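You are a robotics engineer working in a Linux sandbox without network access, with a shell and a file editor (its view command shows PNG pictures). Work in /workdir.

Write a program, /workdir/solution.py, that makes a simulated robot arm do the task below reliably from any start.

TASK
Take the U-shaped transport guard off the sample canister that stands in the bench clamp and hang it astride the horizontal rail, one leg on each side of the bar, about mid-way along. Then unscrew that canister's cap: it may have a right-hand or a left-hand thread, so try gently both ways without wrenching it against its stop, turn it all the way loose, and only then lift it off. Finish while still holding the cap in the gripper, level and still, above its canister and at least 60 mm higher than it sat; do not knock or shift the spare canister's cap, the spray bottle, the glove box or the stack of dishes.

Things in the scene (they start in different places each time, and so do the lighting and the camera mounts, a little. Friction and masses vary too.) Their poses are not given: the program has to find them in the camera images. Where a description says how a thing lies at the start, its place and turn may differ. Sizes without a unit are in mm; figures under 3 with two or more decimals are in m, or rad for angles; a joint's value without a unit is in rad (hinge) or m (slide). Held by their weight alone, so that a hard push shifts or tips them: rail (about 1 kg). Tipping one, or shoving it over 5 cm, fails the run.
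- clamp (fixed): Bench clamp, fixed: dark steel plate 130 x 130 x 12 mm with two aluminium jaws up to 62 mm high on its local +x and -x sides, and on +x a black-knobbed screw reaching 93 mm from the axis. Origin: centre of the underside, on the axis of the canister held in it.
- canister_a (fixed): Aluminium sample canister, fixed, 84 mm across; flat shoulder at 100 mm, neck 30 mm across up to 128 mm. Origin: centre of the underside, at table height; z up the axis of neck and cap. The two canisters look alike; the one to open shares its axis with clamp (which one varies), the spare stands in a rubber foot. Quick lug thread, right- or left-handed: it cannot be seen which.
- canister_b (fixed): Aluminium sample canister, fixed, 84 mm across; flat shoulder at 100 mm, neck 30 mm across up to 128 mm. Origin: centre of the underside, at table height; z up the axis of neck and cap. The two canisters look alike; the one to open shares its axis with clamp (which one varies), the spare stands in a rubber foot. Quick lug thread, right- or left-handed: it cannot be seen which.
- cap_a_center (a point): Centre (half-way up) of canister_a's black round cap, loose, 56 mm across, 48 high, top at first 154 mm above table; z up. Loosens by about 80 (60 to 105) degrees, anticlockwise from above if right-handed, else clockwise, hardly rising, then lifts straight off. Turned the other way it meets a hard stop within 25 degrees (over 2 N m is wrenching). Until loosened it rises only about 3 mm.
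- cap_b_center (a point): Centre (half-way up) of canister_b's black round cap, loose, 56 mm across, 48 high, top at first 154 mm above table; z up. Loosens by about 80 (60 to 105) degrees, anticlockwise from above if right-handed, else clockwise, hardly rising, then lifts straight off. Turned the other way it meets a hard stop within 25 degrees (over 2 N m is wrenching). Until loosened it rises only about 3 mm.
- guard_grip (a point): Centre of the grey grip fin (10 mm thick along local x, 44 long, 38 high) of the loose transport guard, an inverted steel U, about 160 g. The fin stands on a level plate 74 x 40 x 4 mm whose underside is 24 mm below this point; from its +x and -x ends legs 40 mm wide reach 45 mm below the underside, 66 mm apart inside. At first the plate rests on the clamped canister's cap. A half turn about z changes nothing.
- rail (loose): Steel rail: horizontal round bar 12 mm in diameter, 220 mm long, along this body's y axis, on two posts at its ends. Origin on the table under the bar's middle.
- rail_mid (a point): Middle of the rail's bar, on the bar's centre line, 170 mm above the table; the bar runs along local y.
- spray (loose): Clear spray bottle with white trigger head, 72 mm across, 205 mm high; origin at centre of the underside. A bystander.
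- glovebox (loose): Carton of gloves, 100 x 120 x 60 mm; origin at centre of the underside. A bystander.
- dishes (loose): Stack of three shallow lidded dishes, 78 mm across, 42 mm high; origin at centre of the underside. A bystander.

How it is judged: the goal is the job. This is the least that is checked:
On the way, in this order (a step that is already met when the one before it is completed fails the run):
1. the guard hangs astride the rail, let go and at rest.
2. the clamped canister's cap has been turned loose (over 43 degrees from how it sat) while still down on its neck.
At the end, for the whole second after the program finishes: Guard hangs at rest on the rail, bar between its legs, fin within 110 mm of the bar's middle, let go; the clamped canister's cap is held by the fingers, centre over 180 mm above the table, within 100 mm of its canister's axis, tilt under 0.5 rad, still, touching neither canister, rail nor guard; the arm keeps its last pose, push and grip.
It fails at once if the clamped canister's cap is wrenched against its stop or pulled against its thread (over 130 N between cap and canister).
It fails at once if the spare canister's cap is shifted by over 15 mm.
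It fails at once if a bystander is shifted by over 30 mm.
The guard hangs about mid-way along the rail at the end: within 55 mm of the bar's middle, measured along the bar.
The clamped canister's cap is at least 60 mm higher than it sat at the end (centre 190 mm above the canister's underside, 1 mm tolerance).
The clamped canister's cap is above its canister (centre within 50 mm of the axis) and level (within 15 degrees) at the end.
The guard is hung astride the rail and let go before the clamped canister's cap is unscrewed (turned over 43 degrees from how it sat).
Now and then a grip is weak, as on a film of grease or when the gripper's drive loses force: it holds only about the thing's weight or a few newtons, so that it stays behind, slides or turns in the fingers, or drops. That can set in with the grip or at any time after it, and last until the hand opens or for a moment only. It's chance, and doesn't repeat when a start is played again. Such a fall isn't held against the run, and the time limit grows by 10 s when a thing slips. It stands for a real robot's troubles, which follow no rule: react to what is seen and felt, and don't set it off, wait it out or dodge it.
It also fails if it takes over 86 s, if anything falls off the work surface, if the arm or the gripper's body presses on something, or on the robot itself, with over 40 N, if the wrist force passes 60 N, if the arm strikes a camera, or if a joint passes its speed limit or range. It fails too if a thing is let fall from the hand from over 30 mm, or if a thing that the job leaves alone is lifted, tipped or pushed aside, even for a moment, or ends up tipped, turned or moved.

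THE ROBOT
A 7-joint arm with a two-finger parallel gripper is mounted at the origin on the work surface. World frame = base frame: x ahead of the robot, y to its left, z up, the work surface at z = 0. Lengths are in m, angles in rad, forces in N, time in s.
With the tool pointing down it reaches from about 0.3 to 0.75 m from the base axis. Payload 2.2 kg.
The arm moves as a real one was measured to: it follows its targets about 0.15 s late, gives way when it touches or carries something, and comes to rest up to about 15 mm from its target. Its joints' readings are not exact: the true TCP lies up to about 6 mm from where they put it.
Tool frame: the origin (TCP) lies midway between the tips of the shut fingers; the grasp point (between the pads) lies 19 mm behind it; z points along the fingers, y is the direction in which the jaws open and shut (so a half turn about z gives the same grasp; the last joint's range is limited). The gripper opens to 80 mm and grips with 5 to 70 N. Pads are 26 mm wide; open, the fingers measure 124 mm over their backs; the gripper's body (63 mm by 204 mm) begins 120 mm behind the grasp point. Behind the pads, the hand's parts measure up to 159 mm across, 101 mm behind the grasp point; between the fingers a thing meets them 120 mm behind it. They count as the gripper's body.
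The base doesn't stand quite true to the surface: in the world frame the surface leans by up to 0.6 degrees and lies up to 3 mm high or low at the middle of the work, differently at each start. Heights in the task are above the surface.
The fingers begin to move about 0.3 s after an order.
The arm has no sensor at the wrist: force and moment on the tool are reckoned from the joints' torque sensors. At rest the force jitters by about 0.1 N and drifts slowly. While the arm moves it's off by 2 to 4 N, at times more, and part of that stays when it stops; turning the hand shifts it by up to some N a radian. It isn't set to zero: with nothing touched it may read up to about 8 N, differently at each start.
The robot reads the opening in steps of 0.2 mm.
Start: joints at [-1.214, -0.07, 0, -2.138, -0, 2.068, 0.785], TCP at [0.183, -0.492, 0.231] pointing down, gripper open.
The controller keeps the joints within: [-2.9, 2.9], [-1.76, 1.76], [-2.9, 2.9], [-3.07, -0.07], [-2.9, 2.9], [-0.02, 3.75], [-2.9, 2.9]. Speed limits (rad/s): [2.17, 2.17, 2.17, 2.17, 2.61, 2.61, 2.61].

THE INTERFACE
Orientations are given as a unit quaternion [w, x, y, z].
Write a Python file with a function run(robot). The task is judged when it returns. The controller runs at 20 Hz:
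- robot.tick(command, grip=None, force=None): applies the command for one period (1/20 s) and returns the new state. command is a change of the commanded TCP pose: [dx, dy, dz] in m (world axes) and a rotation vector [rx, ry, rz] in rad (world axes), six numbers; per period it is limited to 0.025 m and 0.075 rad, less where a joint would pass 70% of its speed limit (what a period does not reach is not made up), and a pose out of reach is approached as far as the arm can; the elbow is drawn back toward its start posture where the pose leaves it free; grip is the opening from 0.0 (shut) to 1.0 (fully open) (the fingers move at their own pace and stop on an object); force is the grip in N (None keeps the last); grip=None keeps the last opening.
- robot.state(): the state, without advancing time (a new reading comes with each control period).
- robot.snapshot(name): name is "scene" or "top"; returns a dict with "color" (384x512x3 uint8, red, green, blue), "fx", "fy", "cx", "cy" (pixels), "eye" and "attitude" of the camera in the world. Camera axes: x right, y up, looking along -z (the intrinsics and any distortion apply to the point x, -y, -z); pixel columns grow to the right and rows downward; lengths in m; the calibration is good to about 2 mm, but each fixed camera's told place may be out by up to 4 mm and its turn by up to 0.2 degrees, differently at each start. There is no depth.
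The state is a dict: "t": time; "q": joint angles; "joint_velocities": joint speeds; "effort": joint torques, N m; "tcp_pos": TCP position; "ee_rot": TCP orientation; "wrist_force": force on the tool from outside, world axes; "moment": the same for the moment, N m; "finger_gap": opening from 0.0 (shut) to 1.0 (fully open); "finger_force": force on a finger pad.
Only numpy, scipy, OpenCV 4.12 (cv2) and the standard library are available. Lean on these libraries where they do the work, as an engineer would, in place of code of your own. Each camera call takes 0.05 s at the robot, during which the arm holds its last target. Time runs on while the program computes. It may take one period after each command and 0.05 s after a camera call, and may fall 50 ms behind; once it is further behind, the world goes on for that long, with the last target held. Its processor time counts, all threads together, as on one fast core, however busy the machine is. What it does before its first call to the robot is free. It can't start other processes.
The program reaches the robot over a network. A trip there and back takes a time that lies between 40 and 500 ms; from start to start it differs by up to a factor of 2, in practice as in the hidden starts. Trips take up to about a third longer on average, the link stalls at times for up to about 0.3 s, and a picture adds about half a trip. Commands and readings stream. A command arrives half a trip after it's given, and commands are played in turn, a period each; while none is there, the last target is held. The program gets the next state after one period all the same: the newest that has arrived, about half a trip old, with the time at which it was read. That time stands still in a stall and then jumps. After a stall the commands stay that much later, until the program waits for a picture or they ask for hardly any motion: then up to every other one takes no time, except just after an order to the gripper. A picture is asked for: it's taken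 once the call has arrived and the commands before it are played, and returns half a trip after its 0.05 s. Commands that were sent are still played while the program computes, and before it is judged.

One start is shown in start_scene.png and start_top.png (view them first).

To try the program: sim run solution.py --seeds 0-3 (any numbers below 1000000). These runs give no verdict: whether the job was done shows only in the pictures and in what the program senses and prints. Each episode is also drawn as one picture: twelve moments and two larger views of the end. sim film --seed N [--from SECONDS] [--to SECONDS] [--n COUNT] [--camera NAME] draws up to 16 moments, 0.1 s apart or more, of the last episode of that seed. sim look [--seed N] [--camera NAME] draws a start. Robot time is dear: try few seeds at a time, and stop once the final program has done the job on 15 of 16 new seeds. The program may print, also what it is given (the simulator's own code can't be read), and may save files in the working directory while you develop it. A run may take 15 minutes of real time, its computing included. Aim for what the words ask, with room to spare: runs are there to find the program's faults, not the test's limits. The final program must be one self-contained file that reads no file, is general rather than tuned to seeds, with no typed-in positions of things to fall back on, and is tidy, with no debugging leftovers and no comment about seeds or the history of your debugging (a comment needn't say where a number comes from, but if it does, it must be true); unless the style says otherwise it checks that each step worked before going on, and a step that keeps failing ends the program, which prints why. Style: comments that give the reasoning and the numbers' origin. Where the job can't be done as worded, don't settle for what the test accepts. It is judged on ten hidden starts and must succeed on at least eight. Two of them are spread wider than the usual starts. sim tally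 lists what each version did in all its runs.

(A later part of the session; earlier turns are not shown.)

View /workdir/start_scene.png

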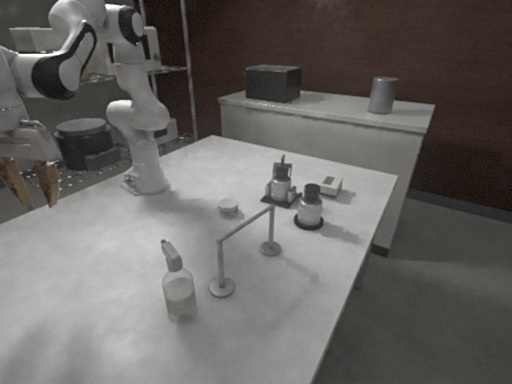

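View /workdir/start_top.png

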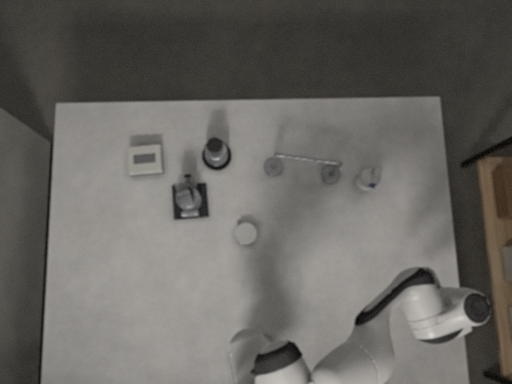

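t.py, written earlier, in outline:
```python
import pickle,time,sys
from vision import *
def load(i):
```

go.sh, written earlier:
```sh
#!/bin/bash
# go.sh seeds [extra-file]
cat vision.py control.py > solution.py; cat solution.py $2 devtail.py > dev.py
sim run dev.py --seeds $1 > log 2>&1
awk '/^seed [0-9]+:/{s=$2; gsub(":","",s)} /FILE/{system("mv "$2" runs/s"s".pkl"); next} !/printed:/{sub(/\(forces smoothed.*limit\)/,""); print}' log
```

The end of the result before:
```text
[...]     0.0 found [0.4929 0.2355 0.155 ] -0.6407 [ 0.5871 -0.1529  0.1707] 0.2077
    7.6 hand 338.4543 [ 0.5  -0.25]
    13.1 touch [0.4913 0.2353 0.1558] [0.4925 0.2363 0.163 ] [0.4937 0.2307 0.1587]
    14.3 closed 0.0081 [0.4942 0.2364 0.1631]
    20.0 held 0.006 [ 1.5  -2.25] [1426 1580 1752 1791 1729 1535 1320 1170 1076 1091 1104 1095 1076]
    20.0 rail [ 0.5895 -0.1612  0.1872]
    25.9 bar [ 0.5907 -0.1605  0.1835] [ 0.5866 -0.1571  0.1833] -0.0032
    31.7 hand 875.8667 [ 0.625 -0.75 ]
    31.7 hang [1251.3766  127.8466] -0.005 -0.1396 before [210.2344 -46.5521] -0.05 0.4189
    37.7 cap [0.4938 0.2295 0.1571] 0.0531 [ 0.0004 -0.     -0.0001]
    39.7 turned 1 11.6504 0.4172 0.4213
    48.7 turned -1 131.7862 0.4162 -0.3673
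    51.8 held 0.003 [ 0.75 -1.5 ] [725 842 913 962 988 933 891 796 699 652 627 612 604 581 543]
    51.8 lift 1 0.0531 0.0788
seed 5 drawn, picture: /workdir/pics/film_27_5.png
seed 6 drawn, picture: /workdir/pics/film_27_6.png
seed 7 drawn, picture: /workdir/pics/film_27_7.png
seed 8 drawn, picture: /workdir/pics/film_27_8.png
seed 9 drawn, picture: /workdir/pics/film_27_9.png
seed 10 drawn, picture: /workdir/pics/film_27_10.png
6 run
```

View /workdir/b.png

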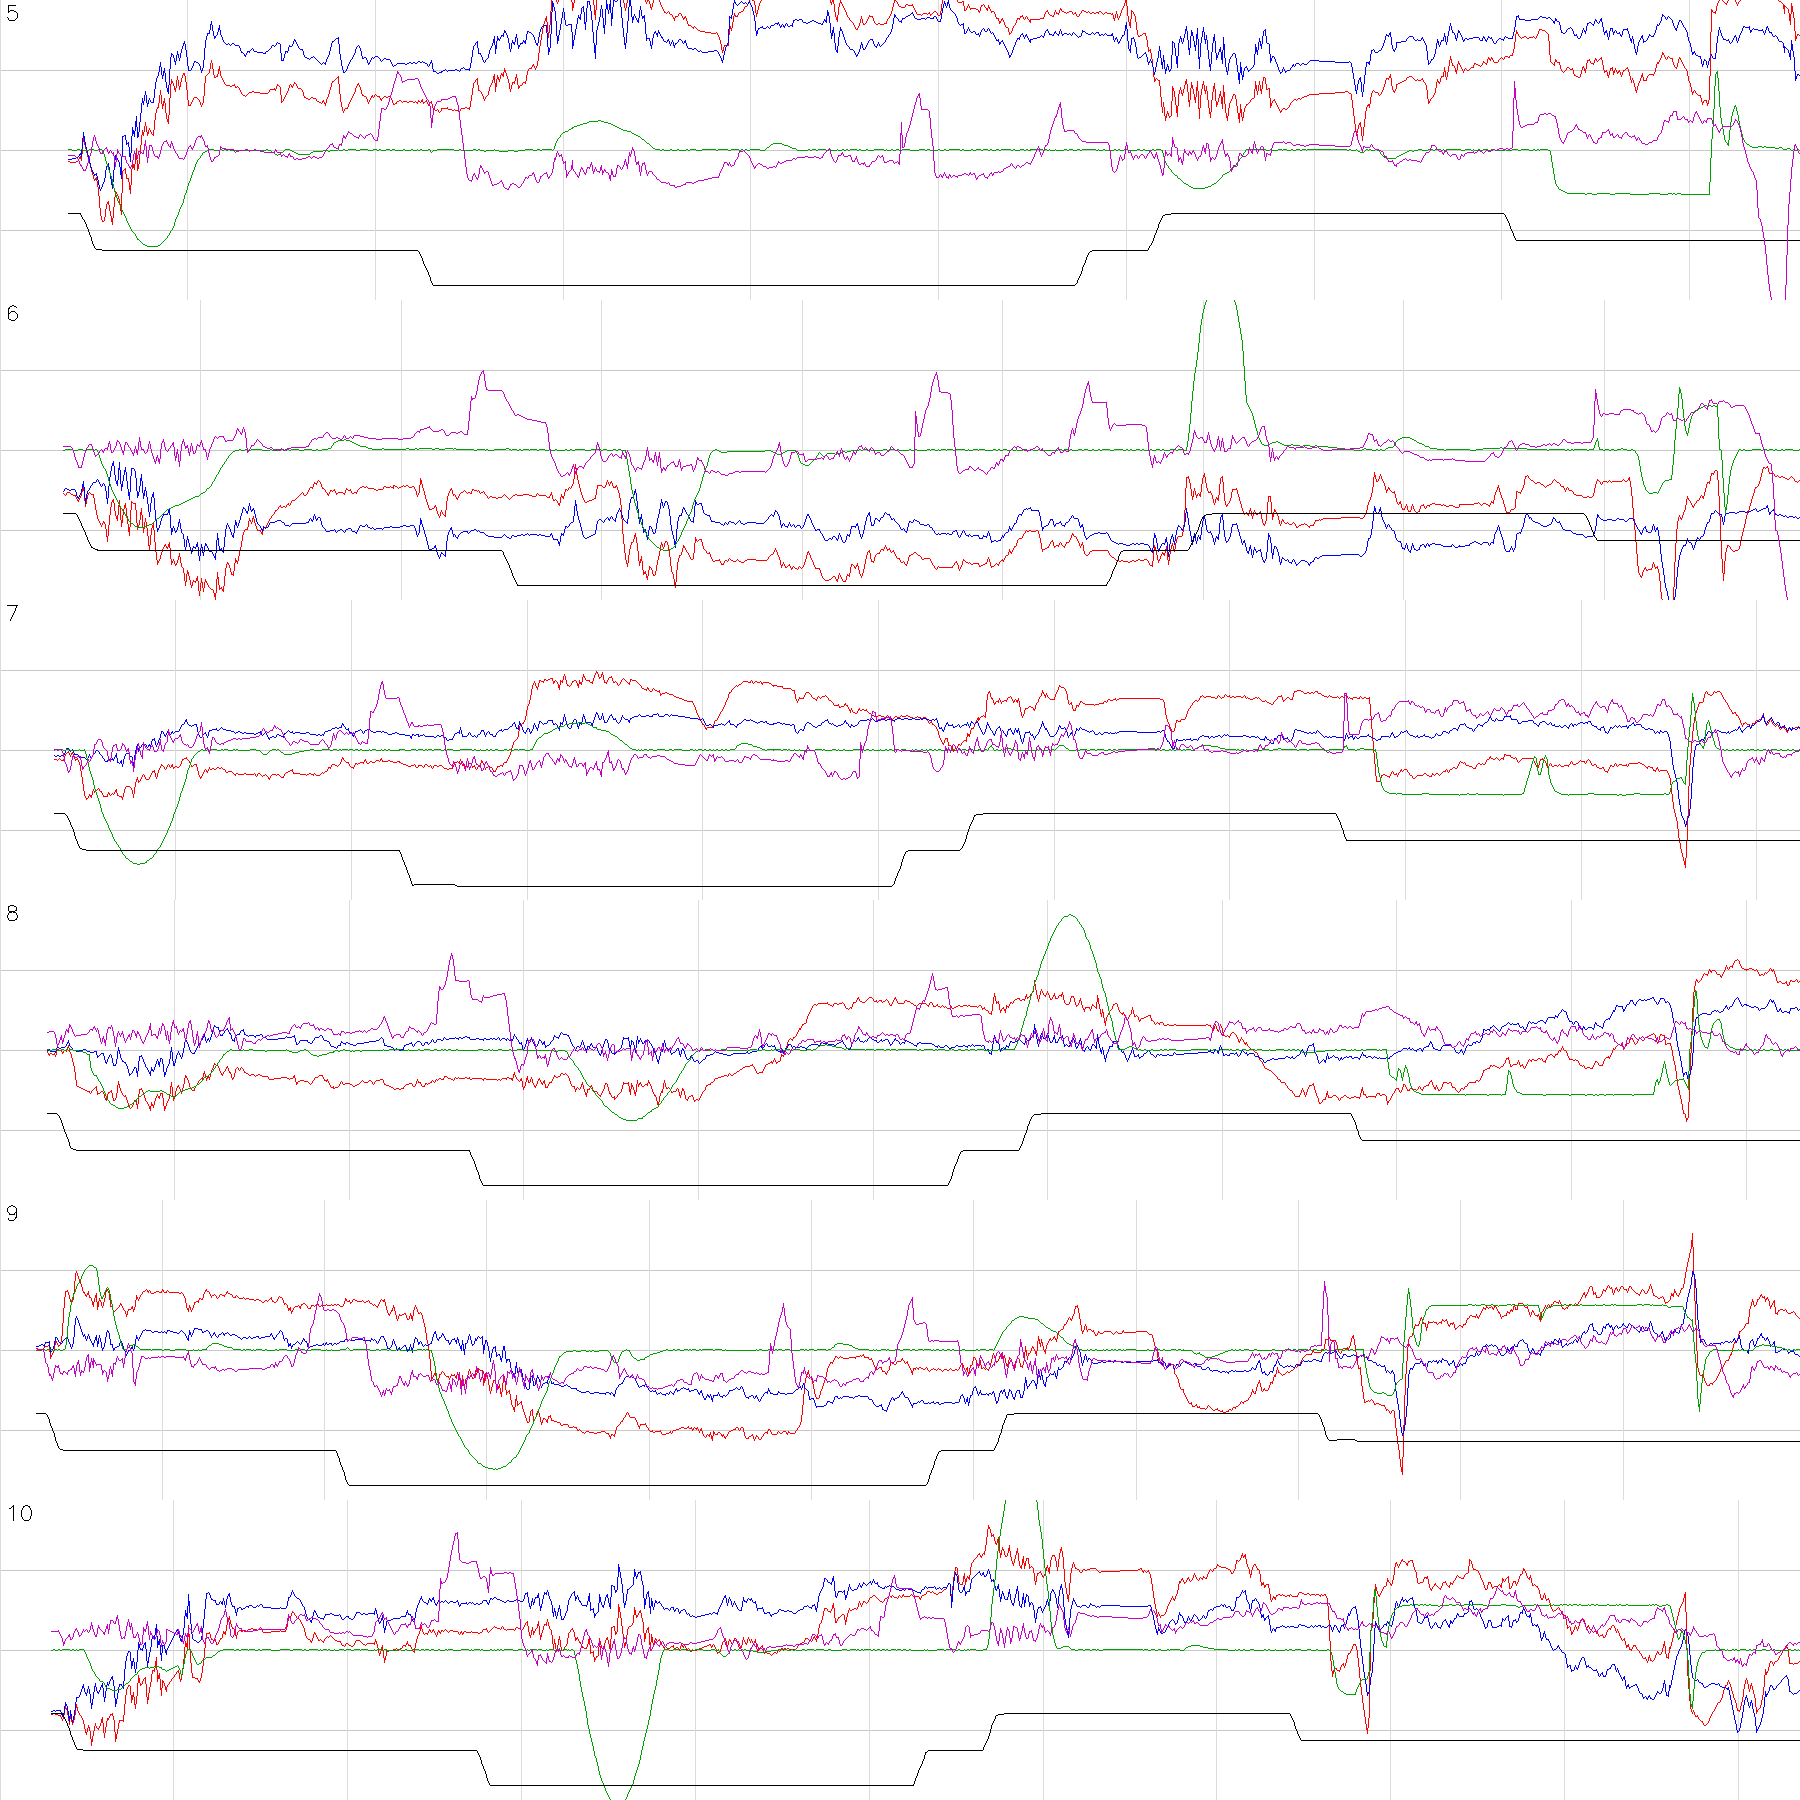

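```bash
cd /workdir; cat > drop.py <<'E'

def run(robot):
    job=Job(robot); arm=job.arm; home=arm.goal.copy(),arm.yaw
    job.take_guard(); rail=job.rail
    yaw = nearest_yaw(rail.position, rail.yaw + np.pi / 2, arm.state["q"][6] / 2)
    n=[0]; k=12+int(job.scene.eye[0]*1e6)%40
    def ab():
        n[0]+=1
        if n[0]==k: arm.step(grip=.2)
        return n[0]>k+12
    arm.travel([*rail.position[:2], TRAVEL_HEIGHT], yaw, speed=0.25, abort=ab); print(k,arm.position)
    arm.step(grip=1.); arm.travel(*home); arm.pause(); arm.look('scene',2); arm.look('top',2)
E
./go.sh 20-25 drop.py | grep -v drawn
cat > t8.py <<'E'
from t import *
R=[]
for sd in sys.argv[1:]:
    L,S=pickle.load(open(f'runs/s{sd}.pkl','rb'))
    R.append(np.vstack([cv2.resize(S[-3][1]['color'][130:310,150:370],None,fx=2.8,fy=2.8,interpolation=cv2.INTER_CUBIC),cv2.resize(S[-1][1]['color'][120:270,140:360],None,fx=2.8,fy=2.8,interpolation=cv2.INTER_CUBIC)])[...,::-1])
while len(R)%3:R.append(R[0]*0)
cv2.imwrite('a.png',np.vstack([np.hstack(R[i:i+3]) for i in range(0,len(R),3)]))
E
python3 t8.py 20 21 22 23 24 25
```

View /workdir/a.png

```text
seed 20: ran (24.72 s, 0.59 s of it while the program computed)
  peaks : {'wrist_N': 5.36, 'joint_speed': 0.33}
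    0.0 found [ 0.4528 -0.3581  0.1543] -0.111 [0.4459 0.2112 0.1688] 0.2934
    7.2 hand 1711.234 [0.5   0.375]
    11.0 touch [ 0.4513 -0.3576  0.1551] [ 0.4518 -0.3582  0.1638] [ 0.4553 -0.3606  0.1595]
    12.0 closed 0.0081 [ 0.4525 -0.3591  0.1641]
    45 [0.43447507 0.12493328 0.27409906]
seed 21: ran (24.46 s, 0.65 s of it while the program computed)
  peaks : {'wrist_N': 7.26, 'joint_speed': 0.31}
    0.0 found [0.6521 0.2655 0.1553] -0.7804 [ 0.5462 -0.1918  0.1712] -0.2441
    7.7 hand 713.8977 [ 0.125 -1.   ]
    12.4 touch [0.6503 0.2631 0.1539] [0.6505 0.2631 0.1616] [0.652  0.258  0.1571]
    13.6 closed 0.0081 [0.6525 0.2625 0.1619]
    25 [ 0.58343381 -0.01815841  0.27109126]
seed 22: ran (23.45 s, 0.84 s of it while the program computed)
  peaks : {'wrist_N': 5.36, 'joint_speed': 0.3}
    0.0 found [ 0.4974 -0.2184  0.1537] 0.0536 [0.4526 0.1914 0.1701] 0.206
    7.7 hand 2031.0635 [ 0.625 -1.375]
    11.4 touch [ 0.4989 -0.2221  0.1515] [ 0.4995 -0.2224  0.1605] [ 0.5026 -0.2257  0.1557]
    12.3 closed 0.0081 [ 0.5    -0.223   0.1607]
    13 [ 0.48605967 -0.07314847  0.2725666 ]
seed 23: ran (24.57 s, 0.56 s of it while the program computed)
  peaks : {'wrist_N': 5.64, 'joint_speed': 0.27}
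    0.0 found [0.4894 0.1884 0.1543] 0.1462 [ 0.4814 -0.0993  0.1716] -0.172
    7.4 hand 622.7297 [ 0.5   -1.125]
    12.2 touch [0.4898 0.1855 0.1519] [0.4906 0.1859 0.1626] [0.4943 0.1773 0.1574]
    13.2 closed 0.0081 [0.4916 0.1861 0.1629]
    28 [ 0.47524288 -0.08387811  0.26982694]
seed 24: ran (23.5 s, 1.08 s of it while the program computed)
  peaks : {'wrist_N': 6.14, 'joint_speed': 0.3}
    0.0 found [ 0.416  -0.1372  0.1519] 0.1299 [0.5349 0.1335 0.1674] -0.2451
    7.3 hand 2143.9937 [ 0.625 -0.5  ]
    11.0 touch [ 0.4168 -0.1422  0.1487] [ 0.4177 -0.1425  0.159 ] [ 0.4218 -0.1474  0.1537]
    12.0 closed 0.0093 [ 0.4185 -0.1428  0.1593]
    42 [0.52888015 0.13461608 0.26942135]
seed 25: ran (25.75 s, 0.64 s of it while the program computed)
  peaks : {'wrist_N': 12.3, 'joint_speed': 0.3}
    0.0 found [0.4668 0.0844 0.153 ] 0.13 [ 0.3853 -0.1891  0.1685] 0.168
    7.5 hand 840.8234 [0.25  0.125]
    12.8 touch [0.4675 0.0837 0.1522] [0.4696 0.0849 0.161 ] [0.4709 0.0785 0.1561]
    14.1 closed 0.0081 [0.4728 0.0854 0.1614]
    42 [ 0.38309764 -0.18579971  0.26350514]
6 run
```

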